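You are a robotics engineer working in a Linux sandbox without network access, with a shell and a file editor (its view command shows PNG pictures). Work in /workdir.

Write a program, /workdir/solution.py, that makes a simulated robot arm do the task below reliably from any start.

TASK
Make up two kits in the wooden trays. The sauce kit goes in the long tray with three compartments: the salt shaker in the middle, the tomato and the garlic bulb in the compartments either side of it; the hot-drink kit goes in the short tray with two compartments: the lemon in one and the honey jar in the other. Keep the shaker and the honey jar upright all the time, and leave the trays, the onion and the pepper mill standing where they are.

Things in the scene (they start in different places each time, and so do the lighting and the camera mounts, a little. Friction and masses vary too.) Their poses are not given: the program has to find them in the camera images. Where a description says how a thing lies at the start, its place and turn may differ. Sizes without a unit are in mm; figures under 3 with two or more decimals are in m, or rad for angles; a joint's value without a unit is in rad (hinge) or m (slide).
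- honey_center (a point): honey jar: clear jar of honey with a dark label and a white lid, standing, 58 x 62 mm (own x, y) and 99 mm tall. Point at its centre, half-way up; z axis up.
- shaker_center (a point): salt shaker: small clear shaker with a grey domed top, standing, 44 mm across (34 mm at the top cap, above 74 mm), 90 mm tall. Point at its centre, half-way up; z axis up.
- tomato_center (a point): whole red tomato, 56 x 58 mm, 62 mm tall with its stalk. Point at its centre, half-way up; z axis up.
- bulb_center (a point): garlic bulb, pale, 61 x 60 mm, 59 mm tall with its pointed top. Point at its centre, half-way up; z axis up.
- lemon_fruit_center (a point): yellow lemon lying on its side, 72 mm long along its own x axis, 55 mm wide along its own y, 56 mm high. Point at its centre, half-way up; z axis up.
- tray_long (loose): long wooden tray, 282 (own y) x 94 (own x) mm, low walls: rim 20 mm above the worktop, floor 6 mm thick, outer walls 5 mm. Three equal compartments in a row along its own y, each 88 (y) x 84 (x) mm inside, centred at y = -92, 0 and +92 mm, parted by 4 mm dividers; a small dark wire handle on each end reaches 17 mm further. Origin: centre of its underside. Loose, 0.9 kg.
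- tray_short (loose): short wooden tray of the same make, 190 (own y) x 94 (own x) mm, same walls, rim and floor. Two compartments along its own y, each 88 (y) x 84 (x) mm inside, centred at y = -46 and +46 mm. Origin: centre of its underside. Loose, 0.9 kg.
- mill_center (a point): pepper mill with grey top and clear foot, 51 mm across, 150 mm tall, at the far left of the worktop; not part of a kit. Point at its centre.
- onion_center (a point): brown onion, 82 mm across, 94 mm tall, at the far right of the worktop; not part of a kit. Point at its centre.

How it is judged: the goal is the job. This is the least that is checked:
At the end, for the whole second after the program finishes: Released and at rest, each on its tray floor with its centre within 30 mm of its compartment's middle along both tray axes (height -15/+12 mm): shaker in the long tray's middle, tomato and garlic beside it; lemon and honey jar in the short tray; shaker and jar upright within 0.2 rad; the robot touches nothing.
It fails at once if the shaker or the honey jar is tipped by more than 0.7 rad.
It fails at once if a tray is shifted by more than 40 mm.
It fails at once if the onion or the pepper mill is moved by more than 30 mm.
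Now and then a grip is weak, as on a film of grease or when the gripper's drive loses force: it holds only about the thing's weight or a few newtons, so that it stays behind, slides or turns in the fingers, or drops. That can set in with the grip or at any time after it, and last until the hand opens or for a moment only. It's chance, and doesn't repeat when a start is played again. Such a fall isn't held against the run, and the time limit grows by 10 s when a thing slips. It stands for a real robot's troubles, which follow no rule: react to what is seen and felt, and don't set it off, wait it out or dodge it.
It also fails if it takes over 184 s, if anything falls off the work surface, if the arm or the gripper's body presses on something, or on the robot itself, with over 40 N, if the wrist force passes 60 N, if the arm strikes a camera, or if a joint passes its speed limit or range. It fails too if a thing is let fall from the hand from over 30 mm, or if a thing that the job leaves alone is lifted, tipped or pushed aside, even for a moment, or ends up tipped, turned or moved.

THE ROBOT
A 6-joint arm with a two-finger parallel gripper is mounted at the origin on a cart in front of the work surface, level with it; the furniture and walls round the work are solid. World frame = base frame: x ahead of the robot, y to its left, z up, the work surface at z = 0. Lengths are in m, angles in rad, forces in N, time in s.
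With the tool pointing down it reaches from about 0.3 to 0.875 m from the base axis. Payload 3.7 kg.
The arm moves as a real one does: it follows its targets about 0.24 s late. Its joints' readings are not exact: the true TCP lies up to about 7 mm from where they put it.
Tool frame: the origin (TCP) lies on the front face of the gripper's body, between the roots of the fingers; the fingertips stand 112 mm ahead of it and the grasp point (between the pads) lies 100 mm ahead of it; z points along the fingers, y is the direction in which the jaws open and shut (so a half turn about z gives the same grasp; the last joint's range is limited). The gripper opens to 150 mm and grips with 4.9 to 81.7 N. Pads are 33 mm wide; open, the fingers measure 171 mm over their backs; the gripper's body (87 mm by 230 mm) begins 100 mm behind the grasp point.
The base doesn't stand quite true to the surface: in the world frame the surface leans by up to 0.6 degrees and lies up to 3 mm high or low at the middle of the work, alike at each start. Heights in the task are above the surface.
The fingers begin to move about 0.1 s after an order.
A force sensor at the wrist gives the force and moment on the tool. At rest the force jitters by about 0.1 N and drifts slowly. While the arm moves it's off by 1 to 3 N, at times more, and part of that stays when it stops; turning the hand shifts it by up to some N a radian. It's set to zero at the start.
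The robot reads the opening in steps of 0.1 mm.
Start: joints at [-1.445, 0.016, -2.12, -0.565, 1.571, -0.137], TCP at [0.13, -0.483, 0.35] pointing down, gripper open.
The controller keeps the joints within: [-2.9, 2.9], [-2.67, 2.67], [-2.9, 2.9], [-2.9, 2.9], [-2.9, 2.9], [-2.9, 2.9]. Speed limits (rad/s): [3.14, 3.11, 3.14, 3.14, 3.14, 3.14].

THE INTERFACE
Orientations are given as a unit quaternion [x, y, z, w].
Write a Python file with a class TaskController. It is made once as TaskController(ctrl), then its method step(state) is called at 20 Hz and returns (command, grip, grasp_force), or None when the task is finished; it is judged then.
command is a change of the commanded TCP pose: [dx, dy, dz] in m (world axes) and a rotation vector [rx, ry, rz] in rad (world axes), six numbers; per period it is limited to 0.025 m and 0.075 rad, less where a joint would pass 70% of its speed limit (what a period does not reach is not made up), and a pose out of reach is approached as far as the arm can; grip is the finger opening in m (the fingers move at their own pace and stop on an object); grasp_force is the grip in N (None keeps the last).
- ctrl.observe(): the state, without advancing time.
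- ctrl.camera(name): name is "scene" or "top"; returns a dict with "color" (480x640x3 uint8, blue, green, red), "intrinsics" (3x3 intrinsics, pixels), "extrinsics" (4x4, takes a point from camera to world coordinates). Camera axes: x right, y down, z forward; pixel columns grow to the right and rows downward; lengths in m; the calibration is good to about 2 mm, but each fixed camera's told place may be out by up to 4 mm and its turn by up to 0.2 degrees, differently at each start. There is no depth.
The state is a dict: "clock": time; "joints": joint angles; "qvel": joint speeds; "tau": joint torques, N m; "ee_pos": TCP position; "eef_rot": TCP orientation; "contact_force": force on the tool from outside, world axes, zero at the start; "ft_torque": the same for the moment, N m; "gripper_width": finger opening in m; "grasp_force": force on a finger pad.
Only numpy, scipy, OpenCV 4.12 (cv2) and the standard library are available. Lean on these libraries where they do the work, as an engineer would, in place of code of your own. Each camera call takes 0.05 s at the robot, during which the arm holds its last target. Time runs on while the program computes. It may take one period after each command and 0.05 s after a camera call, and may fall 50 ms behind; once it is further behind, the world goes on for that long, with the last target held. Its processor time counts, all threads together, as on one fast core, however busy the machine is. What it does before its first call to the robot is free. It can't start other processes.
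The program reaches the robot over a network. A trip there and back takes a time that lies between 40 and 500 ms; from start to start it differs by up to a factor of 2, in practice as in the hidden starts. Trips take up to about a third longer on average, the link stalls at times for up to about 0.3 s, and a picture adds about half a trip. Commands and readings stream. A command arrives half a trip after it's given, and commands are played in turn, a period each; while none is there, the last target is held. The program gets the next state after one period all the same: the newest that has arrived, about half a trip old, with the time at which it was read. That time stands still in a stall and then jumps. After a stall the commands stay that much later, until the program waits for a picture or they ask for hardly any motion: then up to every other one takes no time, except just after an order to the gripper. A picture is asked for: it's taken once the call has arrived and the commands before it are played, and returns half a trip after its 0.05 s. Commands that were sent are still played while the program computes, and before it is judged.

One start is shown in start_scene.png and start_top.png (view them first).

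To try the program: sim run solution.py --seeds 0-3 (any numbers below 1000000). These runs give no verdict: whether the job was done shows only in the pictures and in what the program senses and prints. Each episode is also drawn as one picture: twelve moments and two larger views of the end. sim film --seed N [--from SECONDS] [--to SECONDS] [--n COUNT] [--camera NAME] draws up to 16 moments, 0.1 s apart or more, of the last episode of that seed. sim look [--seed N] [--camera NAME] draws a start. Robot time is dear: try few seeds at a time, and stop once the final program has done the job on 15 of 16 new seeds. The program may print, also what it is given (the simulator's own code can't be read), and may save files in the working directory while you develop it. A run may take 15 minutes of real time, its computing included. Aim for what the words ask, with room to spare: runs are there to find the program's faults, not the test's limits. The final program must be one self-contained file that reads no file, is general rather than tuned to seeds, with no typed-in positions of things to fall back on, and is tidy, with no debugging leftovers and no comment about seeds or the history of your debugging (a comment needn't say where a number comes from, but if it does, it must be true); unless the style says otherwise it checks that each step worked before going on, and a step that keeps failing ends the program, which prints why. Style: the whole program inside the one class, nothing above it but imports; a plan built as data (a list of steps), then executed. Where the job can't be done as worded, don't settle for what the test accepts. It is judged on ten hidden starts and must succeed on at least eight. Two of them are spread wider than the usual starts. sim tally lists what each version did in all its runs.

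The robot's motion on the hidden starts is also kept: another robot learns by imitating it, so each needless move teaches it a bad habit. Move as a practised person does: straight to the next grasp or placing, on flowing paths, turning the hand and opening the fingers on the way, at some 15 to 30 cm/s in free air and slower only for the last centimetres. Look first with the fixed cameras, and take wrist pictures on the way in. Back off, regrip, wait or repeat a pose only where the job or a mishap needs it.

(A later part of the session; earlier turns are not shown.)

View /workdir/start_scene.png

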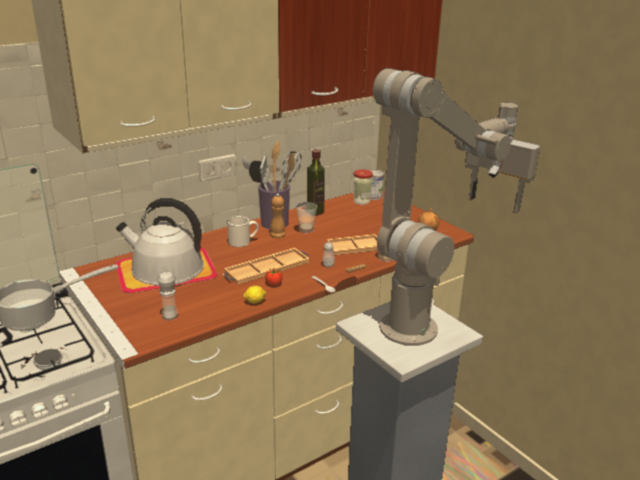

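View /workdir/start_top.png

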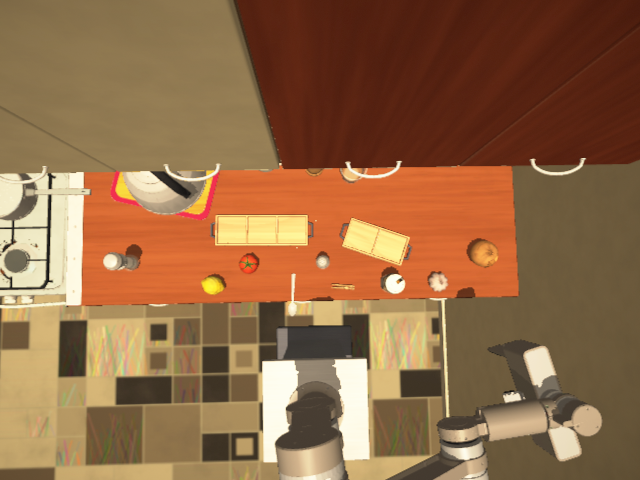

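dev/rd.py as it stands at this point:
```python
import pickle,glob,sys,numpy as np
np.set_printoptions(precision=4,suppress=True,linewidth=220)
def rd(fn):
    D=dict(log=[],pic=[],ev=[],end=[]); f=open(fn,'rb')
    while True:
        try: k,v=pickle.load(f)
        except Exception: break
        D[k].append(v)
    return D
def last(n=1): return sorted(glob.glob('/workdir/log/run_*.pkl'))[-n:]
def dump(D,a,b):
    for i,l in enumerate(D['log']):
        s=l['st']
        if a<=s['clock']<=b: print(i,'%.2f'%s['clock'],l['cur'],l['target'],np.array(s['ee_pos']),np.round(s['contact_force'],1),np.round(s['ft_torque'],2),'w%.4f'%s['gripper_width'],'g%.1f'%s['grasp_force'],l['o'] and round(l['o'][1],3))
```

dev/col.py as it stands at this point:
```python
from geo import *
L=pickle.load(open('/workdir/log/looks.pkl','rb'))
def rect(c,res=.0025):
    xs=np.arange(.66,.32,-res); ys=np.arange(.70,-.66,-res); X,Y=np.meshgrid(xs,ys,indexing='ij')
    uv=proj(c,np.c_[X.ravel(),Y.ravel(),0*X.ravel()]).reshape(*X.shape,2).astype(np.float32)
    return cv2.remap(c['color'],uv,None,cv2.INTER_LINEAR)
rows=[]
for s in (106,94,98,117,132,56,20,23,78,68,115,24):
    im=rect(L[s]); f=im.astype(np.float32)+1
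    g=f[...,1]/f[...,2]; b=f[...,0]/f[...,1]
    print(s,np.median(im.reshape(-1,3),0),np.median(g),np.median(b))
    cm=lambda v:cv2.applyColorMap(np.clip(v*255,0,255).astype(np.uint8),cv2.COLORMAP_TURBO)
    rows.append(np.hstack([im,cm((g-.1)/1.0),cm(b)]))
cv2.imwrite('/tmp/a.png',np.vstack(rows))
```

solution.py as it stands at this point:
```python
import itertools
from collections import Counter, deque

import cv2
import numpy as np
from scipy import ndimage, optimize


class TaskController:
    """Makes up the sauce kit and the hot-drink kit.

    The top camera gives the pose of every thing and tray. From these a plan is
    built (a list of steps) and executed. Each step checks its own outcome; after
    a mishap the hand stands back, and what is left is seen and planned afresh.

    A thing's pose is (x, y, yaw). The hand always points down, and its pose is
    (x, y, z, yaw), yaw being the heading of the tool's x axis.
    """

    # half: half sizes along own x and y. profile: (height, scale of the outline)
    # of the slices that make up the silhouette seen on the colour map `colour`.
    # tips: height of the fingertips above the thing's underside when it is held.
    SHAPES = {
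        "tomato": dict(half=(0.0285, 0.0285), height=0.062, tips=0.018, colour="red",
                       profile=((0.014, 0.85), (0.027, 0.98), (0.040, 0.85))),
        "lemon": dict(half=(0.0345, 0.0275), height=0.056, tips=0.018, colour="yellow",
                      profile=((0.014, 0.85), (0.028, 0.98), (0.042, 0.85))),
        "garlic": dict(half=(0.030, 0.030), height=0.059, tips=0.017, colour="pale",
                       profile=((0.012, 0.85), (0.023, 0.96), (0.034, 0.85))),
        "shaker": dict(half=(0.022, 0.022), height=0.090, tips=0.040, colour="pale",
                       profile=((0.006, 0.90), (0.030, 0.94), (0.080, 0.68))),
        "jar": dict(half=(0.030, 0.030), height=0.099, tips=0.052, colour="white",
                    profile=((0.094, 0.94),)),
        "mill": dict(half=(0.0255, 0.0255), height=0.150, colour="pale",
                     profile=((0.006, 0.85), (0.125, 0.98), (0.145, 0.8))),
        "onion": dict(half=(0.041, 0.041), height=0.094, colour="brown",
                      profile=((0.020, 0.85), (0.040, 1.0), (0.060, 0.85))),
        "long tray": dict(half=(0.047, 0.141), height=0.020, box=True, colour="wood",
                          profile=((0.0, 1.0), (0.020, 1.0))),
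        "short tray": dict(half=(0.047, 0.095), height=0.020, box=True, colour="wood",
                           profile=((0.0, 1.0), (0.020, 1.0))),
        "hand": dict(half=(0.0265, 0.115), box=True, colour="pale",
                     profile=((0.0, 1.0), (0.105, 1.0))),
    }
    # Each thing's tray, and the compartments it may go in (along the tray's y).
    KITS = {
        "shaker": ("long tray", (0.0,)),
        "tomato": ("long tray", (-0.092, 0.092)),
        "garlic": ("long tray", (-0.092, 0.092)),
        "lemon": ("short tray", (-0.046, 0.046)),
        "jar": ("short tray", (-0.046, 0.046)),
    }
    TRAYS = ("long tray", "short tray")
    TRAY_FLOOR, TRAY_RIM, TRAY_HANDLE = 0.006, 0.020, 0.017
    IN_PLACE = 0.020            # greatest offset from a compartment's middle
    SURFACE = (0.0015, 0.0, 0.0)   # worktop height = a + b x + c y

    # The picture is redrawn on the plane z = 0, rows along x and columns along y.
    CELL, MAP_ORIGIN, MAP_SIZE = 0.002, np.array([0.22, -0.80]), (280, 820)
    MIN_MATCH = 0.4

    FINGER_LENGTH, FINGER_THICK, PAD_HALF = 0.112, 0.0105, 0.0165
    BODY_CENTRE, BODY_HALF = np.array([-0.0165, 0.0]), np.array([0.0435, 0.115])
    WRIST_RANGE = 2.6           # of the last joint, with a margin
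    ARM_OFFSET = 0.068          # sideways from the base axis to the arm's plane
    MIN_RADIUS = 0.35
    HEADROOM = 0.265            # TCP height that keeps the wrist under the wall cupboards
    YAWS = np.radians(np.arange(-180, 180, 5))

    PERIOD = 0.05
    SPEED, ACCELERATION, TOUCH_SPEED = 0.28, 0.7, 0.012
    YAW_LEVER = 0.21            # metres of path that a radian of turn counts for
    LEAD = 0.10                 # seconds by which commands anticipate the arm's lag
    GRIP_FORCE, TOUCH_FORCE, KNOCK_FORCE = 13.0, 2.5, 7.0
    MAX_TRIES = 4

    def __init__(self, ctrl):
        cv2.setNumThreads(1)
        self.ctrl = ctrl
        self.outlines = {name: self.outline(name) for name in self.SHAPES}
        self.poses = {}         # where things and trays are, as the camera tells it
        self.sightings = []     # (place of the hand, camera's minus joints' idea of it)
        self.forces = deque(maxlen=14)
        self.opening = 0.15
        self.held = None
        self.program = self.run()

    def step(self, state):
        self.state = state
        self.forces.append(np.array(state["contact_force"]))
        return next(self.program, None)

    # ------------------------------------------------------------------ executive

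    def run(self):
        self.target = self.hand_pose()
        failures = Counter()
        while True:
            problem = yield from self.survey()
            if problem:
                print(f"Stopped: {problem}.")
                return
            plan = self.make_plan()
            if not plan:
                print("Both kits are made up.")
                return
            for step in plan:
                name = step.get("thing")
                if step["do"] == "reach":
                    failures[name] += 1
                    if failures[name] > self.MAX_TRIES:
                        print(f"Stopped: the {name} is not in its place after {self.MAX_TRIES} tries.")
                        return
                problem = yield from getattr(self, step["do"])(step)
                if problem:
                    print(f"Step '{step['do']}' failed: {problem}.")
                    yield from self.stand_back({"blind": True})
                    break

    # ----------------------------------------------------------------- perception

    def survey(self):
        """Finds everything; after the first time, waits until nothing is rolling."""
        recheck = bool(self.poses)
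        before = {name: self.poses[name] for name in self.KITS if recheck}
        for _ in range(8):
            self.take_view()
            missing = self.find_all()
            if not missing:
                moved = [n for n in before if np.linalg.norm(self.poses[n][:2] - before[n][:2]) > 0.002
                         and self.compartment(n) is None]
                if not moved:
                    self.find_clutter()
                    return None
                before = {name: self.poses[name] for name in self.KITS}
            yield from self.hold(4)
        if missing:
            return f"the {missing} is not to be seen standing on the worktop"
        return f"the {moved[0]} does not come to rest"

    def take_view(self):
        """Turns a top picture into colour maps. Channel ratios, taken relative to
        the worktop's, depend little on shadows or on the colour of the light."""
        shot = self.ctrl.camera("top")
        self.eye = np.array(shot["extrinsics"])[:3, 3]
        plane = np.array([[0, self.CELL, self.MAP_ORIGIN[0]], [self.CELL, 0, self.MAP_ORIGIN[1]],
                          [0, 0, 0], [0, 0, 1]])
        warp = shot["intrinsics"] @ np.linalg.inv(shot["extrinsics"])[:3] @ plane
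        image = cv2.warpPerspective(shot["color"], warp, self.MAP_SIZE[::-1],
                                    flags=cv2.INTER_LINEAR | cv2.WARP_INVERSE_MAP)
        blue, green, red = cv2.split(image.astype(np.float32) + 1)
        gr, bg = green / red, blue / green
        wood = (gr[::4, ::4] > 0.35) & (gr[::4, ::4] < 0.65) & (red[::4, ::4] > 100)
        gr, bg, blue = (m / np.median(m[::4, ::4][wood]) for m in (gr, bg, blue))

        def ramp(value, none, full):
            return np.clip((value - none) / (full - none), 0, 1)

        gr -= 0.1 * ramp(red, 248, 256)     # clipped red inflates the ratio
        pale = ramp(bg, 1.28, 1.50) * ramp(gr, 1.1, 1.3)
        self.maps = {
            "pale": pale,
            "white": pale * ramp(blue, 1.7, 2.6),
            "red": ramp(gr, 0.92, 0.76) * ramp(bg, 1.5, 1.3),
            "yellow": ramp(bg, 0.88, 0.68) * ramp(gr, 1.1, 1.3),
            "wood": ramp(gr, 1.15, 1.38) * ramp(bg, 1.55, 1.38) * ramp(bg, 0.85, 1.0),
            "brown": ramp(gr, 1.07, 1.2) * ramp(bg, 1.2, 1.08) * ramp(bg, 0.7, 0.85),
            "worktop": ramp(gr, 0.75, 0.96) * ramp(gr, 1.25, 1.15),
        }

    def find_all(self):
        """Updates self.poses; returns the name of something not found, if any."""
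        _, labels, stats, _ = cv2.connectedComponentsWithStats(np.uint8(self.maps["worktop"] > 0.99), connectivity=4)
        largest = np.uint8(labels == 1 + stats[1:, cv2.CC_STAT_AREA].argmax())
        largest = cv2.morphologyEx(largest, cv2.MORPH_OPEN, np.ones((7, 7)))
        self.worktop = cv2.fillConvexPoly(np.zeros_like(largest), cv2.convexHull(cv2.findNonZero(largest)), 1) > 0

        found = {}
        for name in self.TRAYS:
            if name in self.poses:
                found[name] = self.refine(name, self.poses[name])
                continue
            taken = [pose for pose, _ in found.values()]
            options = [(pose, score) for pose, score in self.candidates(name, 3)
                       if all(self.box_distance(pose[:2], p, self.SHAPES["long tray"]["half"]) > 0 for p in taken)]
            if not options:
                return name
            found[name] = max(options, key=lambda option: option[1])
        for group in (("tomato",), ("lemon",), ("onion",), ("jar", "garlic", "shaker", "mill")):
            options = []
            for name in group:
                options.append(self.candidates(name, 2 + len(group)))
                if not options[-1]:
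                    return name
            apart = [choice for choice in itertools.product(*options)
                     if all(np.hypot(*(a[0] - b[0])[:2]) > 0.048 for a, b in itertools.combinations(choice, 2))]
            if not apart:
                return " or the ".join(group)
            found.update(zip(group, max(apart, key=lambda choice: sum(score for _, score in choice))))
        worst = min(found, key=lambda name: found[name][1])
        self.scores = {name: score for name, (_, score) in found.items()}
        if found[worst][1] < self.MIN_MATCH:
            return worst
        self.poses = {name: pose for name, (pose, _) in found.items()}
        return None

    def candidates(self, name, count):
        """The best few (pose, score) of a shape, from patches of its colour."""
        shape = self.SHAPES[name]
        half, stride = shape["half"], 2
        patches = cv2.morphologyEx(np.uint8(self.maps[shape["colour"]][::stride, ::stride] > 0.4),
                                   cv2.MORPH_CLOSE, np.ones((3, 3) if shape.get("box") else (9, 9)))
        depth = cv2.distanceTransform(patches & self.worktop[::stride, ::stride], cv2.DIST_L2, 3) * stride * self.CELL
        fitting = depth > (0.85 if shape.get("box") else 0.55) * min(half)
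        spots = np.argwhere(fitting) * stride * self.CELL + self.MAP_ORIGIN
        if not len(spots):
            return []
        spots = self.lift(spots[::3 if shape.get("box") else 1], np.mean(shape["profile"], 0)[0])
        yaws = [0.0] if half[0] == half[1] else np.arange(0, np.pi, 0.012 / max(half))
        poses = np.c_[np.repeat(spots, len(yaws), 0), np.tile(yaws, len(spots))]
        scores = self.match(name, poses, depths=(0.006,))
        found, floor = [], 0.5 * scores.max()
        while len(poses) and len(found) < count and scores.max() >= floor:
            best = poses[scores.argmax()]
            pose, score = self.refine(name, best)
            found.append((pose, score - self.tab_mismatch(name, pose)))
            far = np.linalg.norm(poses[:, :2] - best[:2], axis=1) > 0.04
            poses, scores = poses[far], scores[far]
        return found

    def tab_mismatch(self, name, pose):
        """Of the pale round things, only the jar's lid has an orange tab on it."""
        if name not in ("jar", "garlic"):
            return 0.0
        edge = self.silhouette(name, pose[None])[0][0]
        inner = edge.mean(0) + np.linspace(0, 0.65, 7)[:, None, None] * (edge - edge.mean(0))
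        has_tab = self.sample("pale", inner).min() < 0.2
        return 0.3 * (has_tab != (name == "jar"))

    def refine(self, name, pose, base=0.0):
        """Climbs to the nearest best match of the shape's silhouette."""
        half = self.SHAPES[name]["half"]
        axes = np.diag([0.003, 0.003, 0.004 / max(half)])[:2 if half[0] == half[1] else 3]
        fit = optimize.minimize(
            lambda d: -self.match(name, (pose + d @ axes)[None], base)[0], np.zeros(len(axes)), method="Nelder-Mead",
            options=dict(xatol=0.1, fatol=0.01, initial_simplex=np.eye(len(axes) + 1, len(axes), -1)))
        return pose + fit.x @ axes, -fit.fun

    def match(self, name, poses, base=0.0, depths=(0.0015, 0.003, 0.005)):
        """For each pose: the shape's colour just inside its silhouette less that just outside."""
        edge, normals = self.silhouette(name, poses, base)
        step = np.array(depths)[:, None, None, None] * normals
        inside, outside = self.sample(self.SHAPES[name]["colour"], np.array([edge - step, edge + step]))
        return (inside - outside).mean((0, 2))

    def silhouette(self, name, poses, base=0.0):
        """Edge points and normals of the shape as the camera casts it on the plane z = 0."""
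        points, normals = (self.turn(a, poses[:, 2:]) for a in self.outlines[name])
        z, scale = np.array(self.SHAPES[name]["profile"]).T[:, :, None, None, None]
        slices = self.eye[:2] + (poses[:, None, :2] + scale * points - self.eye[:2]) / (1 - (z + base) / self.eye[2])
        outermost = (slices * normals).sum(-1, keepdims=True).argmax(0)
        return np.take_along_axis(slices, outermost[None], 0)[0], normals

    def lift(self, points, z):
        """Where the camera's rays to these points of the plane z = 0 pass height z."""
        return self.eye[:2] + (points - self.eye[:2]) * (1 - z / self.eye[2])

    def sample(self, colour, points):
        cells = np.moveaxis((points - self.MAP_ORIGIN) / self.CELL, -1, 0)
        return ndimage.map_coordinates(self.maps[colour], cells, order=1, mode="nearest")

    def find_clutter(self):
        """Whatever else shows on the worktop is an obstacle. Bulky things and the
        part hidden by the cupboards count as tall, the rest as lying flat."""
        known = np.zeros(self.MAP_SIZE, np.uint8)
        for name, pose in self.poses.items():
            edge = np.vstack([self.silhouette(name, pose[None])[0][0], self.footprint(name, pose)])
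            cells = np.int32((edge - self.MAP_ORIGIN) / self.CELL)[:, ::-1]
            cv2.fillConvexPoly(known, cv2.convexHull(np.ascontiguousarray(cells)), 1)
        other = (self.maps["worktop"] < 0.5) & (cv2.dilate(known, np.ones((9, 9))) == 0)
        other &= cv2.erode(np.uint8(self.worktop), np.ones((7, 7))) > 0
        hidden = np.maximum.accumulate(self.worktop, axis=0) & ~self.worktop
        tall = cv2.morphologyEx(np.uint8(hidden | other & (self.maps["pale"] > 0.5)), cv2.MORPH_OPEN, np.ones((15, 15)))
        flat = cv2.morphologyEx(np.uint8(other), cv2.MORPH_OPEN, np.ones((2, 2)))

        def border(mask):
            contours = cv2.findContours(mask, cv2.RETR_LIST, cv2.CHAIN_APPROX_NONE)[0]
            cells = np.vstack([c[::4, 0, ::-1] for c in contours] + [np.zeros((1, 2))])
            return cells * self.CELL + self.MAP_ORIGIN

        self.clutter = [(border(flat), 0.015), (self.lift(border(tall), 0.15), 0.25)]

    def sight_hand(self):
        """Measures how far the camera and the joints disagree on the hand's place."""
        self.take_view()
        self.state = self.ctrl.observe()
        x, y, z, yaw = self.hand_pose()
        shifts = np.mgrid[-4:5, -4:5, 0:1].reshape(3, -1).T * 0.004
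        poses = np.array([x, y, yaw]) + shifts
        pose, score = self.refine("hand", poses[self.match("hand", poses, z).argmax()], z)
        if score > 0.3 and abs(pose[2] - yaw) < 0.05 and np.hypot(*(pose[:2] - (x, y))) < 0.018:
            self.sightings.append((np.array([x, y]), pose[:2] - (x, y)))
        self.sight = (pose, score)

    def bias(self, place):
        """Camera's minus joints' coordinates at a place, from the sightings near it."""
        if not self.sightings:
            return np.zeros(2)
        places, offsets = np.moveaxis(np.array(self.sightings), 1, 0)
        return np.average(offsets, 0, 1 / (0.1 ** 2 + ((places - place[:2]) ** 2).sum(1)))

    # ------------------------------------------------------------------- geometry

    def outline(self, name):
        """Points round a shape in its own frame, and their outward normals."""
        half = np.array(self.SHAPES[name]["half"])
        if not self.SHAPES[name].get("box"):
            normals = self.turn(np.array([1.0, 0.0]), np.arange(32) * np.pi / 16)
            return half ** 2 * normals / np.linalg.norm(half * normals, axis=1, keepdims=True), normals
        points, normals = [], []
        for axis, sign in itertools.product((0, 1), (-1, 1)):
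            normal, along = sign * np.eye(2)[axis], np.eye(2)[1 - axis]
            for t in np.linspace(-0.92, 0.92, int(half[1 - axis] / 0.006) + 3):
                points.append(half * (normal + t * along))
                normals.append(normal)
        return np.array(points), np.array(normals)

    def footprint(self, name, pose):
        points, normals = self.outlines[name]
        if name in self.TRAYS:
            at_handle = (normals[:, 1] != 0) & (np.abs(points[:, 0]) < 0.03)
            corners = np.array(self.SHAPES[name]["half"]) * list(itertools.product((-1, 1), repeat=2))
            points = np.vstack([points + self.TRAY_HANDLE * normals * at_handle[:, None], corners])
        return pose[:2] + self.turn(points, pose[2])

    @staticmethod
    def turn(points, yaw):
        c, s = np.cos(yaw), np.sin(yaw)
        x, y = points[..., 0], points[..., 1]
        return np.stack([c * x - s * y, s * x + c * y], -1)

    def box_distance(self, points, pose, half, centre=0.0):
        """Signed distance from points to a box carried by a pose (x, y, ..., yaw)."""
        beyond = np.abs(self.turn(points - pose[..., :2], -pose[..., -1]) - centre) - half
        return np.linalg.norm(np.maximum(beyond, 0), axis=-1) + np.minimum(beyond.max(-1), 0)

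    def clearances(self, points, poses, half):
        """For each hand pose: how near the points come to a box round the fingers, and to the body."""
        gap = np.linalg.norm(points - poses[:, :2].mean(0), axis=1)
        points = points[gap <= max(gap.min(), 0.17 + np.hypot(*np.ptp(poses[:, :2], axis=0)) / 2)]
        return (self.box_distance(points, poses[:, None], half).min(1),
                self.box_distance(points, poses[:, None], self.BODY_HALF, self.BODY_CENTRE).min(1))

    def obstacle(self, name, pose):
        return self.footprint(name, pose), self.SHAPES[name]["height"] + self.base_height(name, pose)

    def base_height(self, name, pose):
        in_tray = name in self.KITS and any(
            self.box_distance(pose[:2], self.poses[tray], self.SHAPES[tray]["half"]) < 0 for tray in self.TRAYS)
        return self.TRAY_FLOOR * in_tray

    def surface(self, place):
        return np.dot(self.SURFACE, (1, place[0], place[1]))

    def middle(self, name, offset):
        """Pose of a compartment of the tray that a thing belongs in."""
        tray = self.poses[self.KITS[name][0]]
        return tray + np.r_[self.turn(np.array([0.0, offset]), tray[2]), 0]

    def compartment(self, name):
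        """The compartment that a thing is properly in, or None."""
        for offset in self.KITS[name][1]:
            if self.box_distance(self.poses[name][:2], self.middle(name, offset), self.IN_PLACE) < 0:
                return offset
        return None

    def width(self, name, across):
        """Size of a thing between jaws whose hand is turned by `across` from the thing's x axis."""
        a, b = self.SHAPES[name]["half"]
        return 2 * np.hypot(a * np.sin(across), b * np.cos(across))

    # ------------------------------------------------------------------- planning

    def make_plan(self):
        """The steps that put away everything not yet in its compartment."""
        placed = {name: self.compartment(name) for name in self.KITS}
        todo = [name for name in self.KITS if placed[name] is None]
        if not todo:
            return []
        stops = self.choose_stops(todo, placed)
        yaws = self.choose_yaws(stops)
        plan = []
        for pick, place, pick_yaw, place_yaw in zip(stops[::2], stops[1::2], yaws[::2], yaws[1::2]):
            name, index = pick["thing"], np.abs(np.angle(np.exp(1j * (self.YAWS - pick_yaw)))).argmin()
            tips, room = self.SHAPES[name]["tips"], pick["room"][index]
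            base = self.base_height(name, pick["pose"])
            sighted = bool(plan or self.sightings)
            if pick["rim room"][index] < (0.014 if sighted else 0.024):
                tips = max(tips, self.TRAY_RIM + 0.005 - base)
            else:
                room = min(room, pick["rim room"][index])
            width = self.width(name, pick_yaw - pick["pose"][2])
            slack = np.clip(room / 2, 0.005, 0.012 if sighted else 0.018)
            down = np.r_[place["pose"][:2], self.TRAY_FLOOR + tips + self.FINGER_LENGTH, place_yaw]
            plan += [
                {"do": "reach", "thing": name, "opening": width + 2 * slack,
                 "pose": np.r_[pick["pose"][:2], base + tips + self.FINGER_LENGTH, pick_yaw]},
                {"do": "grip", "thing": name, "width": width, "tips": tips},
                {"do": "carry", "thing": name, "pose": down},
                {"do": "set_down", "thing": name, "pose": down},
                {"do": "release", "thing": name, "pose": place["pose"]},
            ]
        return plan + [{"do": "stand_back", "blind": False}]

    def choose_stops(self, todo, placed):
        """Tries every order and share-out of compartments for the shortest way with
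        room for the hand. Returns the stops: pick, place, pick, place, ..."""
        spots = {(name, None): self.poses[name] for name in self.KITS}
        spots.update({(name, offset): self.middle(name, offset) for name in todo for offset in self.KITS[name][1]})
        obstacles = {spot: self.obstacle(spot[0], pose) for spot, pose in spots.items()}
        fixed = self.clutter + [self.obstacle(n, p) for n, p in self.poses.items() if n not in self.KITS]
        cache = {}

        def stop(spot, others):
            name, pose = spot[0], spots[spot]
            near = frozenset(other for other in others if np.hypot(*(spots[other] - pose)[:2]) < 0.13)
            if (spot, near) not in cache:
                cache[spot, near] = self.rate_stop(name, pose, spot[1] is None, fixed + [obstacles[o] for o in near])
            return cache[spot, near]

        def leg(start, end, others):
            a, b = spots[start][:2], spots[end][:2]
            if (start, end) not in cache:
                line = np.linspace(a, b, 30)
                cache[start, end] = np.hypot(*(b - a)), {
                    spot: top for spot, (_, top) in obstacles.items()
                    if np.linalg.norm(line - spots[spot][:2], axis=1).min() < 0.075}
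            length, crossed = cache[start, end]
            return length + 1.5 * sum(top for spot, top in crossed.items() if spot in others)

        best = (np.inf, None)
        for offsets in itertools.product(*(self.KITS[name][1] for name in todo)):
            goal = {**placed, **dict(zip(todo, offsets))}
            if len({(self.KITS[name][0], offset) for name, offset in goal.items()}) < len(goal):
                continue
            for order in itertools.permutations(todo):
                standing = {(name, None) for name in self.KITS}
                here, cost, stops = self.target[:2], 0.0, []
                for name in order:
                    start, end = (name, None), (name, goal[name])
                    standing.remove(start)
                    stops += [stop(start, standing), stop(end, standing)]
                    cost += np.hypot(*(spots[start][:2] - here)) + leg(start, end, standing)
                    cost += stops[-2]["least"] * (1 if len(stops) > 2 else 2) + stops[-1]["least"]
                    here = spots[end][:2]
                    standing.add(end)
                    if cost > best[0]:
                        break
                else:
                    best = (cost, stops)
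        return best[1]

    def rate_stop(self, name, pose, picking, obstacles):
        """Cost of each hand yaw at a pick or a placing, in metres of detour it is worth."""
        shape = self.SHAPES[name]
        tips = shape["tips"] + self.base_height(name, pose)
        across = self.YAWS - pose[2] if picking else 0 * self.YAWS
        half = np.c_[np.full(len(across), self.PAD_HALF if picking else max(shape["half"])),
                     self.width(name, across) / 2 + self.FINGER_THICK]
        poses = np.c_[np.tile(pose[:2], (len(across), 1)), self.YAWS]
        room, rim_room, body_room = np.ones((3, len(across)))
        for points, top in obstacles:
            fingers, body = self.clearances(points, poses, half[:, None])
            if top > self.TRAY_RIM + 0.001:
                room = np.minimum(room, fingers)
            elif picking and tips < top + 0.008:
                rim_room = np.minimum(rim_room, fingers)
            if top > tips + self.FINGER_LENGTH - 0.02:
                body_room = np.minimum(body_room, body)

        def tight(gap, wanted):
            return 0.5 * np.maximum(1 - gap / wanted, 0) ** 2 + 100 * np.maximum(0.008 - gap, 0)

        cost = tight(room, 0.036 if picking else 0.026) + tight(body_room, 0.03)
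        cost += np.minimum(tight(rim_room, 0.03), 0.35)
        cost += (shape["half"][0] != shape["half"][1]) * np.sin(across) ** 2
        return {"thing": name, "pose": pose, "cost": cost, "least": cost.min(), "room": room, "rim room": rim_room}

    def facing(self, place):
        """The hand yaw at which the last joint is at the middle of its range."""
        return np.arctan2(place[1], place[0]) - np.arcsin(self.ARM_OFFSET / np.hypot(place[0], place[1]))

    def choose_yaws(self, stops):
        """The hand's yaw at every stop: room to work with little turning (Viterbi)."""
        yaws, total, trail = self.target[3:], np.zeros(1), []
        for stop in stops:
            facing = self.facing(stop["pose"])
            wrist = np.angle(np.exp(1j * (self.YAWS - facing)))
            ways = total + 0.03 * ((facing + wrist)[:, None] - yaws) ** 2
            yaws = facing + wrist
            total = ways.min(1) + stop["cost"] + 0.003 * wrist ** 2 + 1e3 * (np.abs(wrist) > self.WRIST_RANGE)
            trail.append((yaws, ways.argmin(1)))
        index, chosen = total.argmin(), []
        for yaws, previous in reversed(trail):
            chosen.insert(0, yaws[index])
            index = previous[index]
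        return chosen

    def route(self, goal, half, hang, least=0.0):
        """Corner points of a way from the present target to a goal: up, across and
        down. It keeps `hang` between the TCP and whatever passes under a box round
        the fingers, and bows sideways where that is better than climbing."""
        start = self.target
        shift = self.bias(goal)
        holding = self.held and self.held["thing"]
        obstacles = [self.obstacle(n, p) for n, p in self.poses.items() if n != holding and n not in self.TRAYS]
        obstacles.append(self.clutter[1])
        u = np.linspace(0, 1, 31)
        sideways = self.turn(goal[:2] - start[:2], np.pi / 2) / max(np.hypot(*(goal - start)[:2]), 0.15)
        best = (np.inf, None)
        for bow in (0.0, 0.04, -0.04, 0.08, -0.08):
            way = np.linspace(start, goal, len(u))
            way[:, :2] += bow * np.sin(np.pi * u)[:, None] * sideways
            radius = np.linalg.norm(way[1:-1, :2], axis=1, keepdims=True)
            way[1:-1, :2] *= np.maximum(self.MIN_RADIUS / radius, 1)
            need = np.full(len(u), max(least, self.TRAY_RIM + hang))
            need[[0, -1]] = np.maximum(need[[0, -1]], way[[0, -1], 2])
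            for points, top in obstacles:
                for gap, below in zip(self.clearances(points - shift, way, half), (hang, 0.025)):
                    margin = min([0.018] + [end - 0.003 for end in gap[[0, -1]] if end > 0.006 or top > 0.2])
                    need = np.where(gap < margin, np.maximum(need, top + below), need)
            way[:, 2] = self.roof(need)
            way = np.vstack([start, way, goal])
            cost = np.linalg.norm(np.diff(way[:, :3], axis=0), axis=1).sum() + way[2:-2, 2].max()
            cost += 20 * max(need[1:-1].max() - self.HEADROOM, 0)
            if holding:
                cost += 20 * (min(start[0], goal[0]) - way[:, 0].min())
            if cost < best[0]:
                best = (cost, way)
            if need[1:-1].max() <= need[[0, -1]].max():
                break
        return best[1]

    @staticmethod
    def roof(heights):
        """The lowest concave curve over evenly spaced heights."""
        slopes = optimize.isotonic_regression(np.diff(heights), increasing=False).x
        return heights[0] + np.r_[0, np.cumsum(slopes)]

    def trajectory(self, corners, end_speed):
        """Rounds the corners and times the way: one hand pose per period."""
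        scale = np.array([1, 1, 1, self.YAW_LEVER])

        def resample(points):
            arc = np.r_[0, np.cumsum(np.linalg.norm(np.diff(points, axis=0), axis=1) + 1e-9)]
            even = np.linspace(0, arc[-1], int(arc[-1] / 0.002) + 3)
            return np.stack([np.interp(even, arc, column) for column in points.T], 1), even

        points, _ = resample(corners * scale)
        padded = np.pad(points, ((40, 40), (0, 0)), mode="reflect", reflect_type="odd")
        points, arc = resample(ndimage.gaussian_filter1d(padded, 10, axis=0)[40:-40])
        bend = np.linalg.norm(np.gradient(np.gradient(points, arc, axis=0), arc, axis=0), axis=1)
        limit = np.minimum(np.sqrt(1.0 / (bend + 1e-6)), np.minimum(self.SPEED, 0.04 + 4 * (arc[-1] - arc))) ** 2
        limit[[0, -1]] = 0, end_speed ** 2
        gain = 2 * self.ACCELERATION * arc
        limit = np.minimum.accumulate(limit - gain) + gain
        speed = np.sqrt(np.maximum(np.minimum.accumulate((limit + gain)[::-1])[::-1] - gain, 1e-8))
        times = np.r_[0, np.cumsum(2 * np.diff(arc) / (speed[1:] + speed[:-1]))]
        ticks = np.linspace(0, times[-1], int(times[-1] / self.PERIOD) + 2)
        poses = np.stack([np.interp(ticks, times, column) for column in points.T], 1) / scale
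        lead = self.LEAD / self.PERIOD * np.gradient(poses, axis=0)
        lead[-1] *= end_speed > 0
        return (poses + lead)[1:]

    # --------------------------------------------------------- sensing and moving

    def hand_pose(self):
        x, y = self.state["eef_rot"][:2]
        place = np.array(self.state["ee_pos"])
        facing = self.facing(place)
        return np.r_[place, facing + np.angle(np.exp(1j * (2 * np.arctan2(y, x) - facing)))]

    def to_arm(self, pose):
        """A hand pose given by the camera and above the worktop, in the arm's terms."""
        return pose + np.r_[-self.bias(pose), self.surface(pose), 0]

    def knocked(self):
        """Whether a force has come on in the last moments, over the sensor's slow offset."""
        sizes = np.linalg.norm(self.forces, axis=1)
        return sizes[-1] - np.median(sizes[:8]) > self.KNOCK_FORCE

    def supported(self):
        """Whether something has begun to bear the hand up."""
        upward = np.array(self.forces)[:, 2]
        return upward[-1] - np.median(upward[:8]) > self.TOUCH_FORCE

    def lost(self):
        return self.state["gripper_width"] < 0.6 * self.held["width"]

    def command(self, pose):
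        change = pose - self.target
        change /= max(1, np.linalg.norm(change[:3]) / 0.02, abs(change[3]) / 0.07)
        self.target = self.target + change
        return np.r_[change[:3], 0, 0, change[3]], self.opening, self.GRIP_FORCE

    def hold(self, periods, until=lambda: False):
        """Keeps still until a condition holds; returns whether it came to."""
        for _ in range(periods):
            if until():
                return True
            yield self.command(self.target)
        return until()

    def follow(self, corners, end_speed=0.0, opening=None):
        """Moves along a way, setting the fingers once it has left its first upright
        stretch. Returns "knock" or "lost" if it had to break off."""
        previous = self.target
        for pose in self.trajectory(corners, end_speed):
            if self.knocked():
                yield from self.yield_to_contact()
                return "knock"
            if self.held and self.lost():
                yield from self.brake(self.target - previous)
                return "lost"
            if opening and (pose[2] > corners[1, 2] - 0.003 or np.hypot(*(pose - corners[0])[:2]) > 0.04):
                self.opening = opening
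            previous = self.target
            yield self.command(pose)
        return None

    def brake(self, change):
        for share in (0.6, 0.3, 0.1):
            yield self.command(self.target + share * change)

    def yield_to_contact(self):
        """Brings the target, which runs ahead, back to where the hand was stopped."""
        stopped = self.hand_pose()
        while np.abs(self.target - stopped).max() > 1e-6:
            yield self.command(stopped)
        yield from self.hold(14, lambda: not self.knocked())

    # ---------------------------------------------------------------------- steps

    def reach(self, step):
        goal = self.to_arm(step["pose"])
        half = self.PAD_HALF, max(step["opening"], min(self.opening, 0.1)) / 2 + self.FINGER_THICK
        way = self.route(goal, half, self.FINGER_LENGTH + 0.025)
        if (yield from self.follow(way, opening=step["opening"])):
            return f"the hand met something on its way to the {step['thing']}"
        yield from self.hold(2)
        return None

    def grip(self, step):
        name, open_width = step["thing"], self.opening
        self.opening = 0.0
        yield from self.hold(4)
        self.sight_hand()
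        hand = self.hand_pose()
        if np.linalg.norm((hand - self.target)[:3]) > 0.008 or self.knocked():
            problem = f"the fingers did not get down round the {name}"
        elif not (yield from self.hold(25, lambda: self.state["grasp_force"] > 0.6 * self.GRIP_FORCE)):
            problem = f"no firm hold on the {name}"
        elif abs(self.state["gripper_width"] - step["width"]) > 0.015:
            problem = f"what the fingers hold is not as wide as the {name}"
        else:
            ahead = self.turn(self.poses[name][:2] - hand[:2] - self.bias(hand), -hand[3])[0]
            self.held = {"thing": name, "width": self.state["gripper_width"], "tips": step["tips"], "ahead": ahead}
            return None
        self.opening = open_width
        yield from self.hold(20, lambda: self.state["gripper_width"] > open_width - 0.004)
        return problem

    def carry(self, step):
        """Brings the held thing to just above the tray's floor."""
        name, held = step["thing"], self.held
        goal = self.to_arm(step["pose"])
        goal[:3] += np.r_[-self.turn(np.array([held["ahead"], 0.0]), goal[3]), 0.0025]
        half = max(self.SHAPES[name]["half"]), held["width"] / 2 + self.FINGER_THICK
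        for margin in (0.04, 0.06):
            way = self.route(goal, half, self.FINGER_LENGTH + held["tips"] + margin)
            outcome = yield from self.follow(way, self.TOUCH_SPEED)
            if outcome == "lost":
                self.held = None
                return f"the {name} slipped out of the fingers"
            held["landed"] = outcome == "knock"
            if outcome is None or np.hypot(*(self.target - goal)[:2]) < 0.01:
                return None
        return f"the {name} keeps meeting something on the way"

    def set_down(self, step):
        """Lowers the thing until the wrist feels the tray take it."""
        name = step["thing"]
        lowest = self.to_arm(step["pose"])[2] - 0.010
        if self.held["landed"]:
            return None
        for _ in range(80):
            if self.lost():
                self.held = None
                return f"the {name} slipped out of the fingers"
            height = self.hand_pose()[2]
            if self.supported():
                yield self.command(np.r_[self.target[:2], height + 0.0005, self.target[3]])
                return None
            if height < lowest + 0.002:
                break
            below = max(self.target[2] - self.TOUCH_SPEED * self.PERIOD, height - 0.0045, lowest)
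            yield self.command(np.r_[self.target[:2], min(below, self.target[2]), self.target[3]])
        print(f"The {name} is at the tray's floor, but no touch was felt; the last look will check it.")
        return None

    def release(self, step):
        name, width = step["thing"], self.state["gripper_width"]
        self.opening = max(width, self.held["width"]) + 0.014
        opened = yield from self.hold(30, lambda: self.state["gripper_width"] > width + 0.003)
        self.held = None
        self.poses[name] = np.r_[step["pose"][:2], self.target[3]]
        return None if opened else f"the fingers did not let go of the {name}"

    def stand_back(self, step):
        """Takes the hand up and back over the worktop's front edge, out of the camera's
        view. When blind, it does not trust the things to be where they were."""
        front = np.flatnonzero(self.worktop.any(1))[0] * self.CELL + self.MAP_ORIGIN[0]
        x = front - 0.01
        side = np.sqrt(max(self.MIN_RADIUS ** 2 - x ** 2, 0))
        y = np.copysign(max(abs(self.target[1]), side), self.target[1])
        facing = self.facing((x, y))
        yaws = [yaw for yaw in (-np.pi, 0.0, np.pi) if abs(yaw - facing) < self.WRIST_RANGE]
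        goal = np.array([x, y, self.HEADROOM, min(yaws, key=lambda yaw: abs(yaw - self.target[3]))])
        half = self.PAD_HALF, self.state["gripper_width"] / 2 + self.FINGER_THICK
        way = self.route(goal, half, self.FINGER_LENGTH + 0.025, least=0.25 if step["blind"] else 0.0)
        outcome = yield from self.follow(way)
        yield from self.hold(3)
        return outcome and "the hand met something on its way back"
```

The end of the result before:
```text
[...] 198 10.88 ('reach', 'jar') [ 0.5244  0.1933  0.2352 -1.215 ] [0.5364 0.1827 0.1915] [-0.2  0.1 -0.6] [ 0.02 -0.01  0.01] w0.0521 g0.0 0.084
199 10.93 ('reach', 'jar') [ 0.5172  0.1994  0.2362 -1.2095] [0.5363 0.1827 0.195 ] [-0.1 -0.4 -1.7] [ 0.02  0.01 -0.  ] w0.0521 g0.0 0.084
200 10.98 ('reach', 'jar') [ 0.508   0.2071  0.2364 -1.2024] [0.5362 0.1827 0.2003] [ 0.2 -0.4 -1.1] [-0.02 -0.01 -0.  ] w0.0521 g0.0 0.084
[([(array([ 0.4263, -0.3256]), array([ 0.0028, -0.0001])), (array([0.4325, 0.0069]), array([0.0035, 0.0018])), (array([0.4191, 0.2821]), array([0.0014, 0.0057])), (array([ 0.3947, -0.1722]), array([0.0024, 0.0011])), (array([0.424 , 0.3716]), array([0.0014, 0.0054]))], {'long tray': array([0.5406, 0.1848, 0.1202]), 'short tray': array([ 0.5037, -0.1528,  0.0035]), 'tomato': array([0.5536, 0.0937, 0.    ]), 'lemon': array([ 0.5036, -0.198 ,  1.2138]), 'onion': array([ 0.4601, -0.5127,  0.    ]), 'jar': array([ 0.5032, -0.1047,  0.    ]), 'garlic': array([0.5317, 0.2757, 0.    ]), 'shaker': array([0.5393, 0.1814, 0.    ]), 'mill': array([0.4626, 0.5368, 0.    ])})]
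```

View /workdir/pics/film_5_0.png

```bash
cd /workdir/dev; cat > plot.py <<'E'
from rd import *
import cv2
def plot(D,H=300,W=1800):
    L=D['log']; t=np.array([l['st']['clock'] for l in L]); im=np.full((H,W,3),255,np.uint8); sx=W/max(t[-1],36)
    P=np.array([l['st']['ee_pos'] for l in L]); F=np.array([l['st']['contact_force'] for l in L])
    v=np.r_[0,np.linalg.norm(np.diff(P,axis=0),axis=1)/np.maximum(np.diff(t),.01)]
    def c(y,lo,hi,col): cv2.polylines(im,[np.int32(np.c_[t*sx,H-10-(np.asarray(y)-lo)/(hi-lo)*(H-30)])],False,col,1,cv2.LINE_AA)
    for e in D['ev']:
        x=int(t[min(e[0],len(t)-1)]*sx); cv2.line(im,(x,0),(x,H),(220,220,220))
        if e[1] in('reach','stand_back'): cv2.putText(im,e[2].get('thing','back')+' %.0f'%(x/sx),(x,12),0,.45,(0,0,0))
    c(P[:,2],.1,.35,(0,0,0)); c(v,0,.5,(255,170,100)); c(F[:,2],-5,45,(0,0,255)); c([l['st']['gripper_width'] for l in L],0,.1,(0,160,0)); c([l['st']['grasp_force'] for l in L],0,50,(200,0,200))
    return im
def summary(D):
    L=D['log']; E=D['ev']; out=[]
    for k,e in enumerate(E):
        a=e[0]; b=E[k+1][0] if k+1<len(E) else len(L)
        if e[1]=='grip': pz=L[min(b,len(L)-1)]['st']['ee_pos']; w0=L[min(b+1,len(L)-1)]['st']['gripper_width']; ca=b
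        if e[1]=='release':
            s=L[a]['st']; f=max(np.linalg.norm(l['st']['contact_force']) for l in L[a-8:a+8]); g=min(l['st']['grasp_force'] for l in L[ca+2:a])
            fin=D['end'][0][1][e[2]['thing']][:2]-e[2]['pose'][:2] if D['end'] else np.nan
            print('  %-7s w %.1f>%.1f gmin %.1f dz %.1f dxy %s creep %.2f peak %.0f err %s'%(e[2]['thing'],w0*1e3,s['gripper_width']*1e3,g,(s['ee_pos'][2]-pz[2]-.006)*1e3,(np.array(s['ee_pos'])-pz)[:2].round(2),(a-E[k-1][0])*.05,f,np.round(fin*1e3,1)))
    if D['end']: print('  bias',[np.round(b*1e3,1).tolist() for _,b in D['end'][0][0]])
if __name__=='__main__':
    ims=[]
    for fn in (last(int(sys.argv[1])) if sys.argv[1].isdigit() else sys.argv[1:]):
        D=rd(fn); print(fn); summary(D); im=plot(D); cv2.putText(im,fn[-8:-4],(5,290),0,.5,(0,0,0)); ims.append(im)
    cv2.imwrite('/tmp/a.png',np.vstack(ims))
E
python3 plot.py 1
```

View /tmp/a.png

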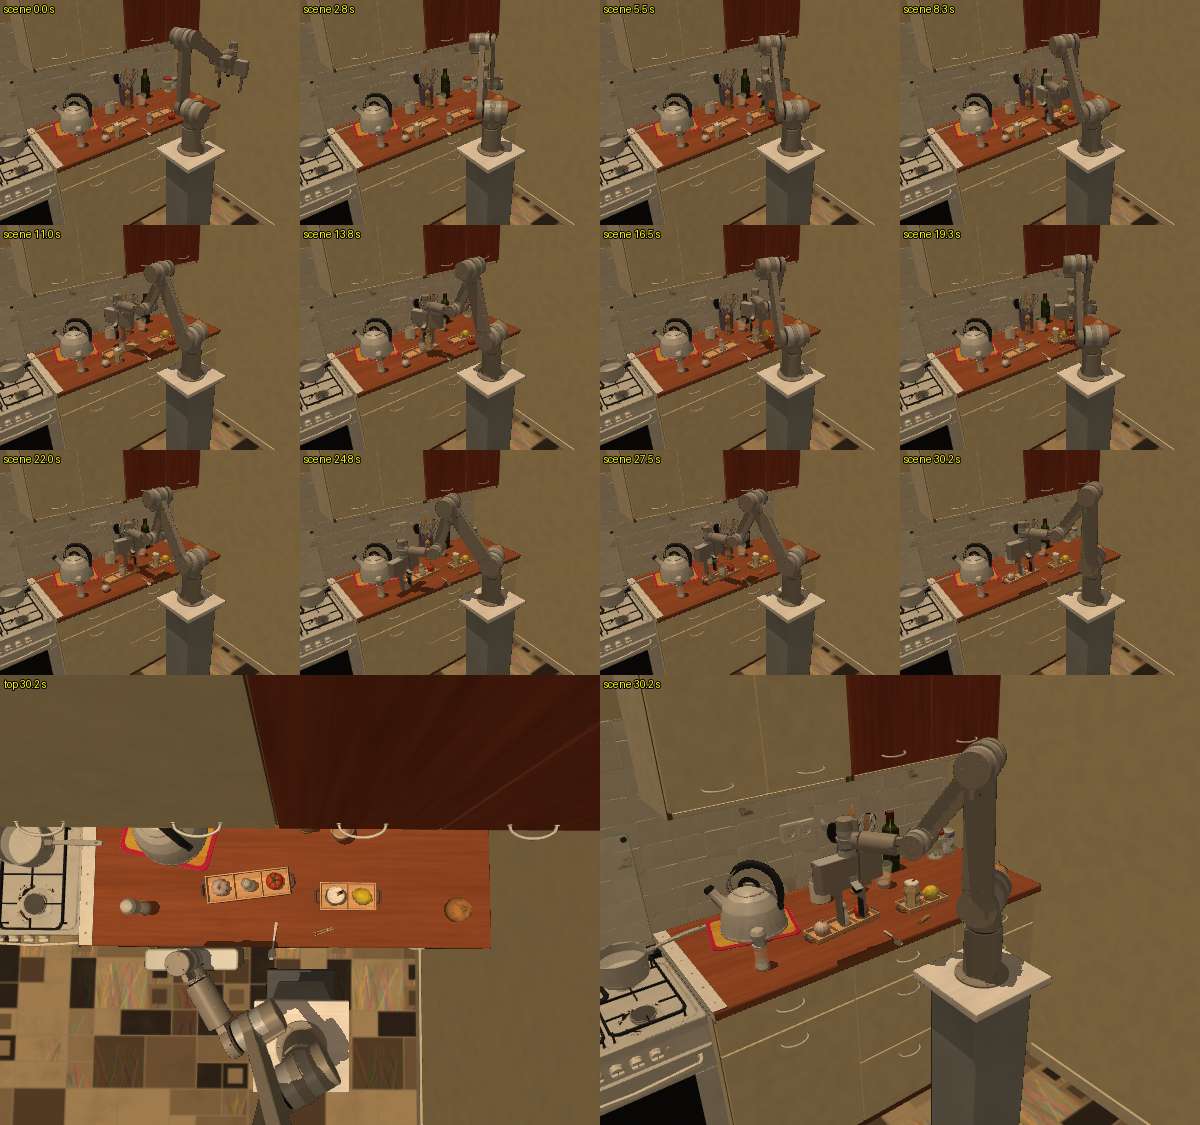

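```text
/workdir/log/run_1799217027_dd22.pkl
  lemon   w 53.0>53.0 gmin 13.0 dz -0.0 dxy [0.08 0.13] creep 0.50 peak 18 err [-0.6  0.8]
  shaker  w 38.1>34.2 gmin 8.0 dz 14.1 dxy [0.1  0.18] creep 0.00 peak 35 err [-1.3 -3.4]
  jar     w 56.9>57.0 gmin 13.0 dz -2.0 dxy [ 0.08 -0.39] creep 0.70 peak 13 err [-0.5  2. ]
  tomato  w 54.1>54.1 gmin 13.0 dz 0.2 dxy [0.15 0.26] creep 0.40 peak 12 err [2.  0.2]
  garlic  w 55.7>55.7 gmin 13.0 dz -1.0 dxy [ 0.1 -0.1] creep 0.60 peak 14 err [ 2.1 -0.5]
  bias [[2.8, -0.1], [3.5, 1.8], [1.4, 5.7], [2.4, 1.1], [1.4, 5.4]]
```

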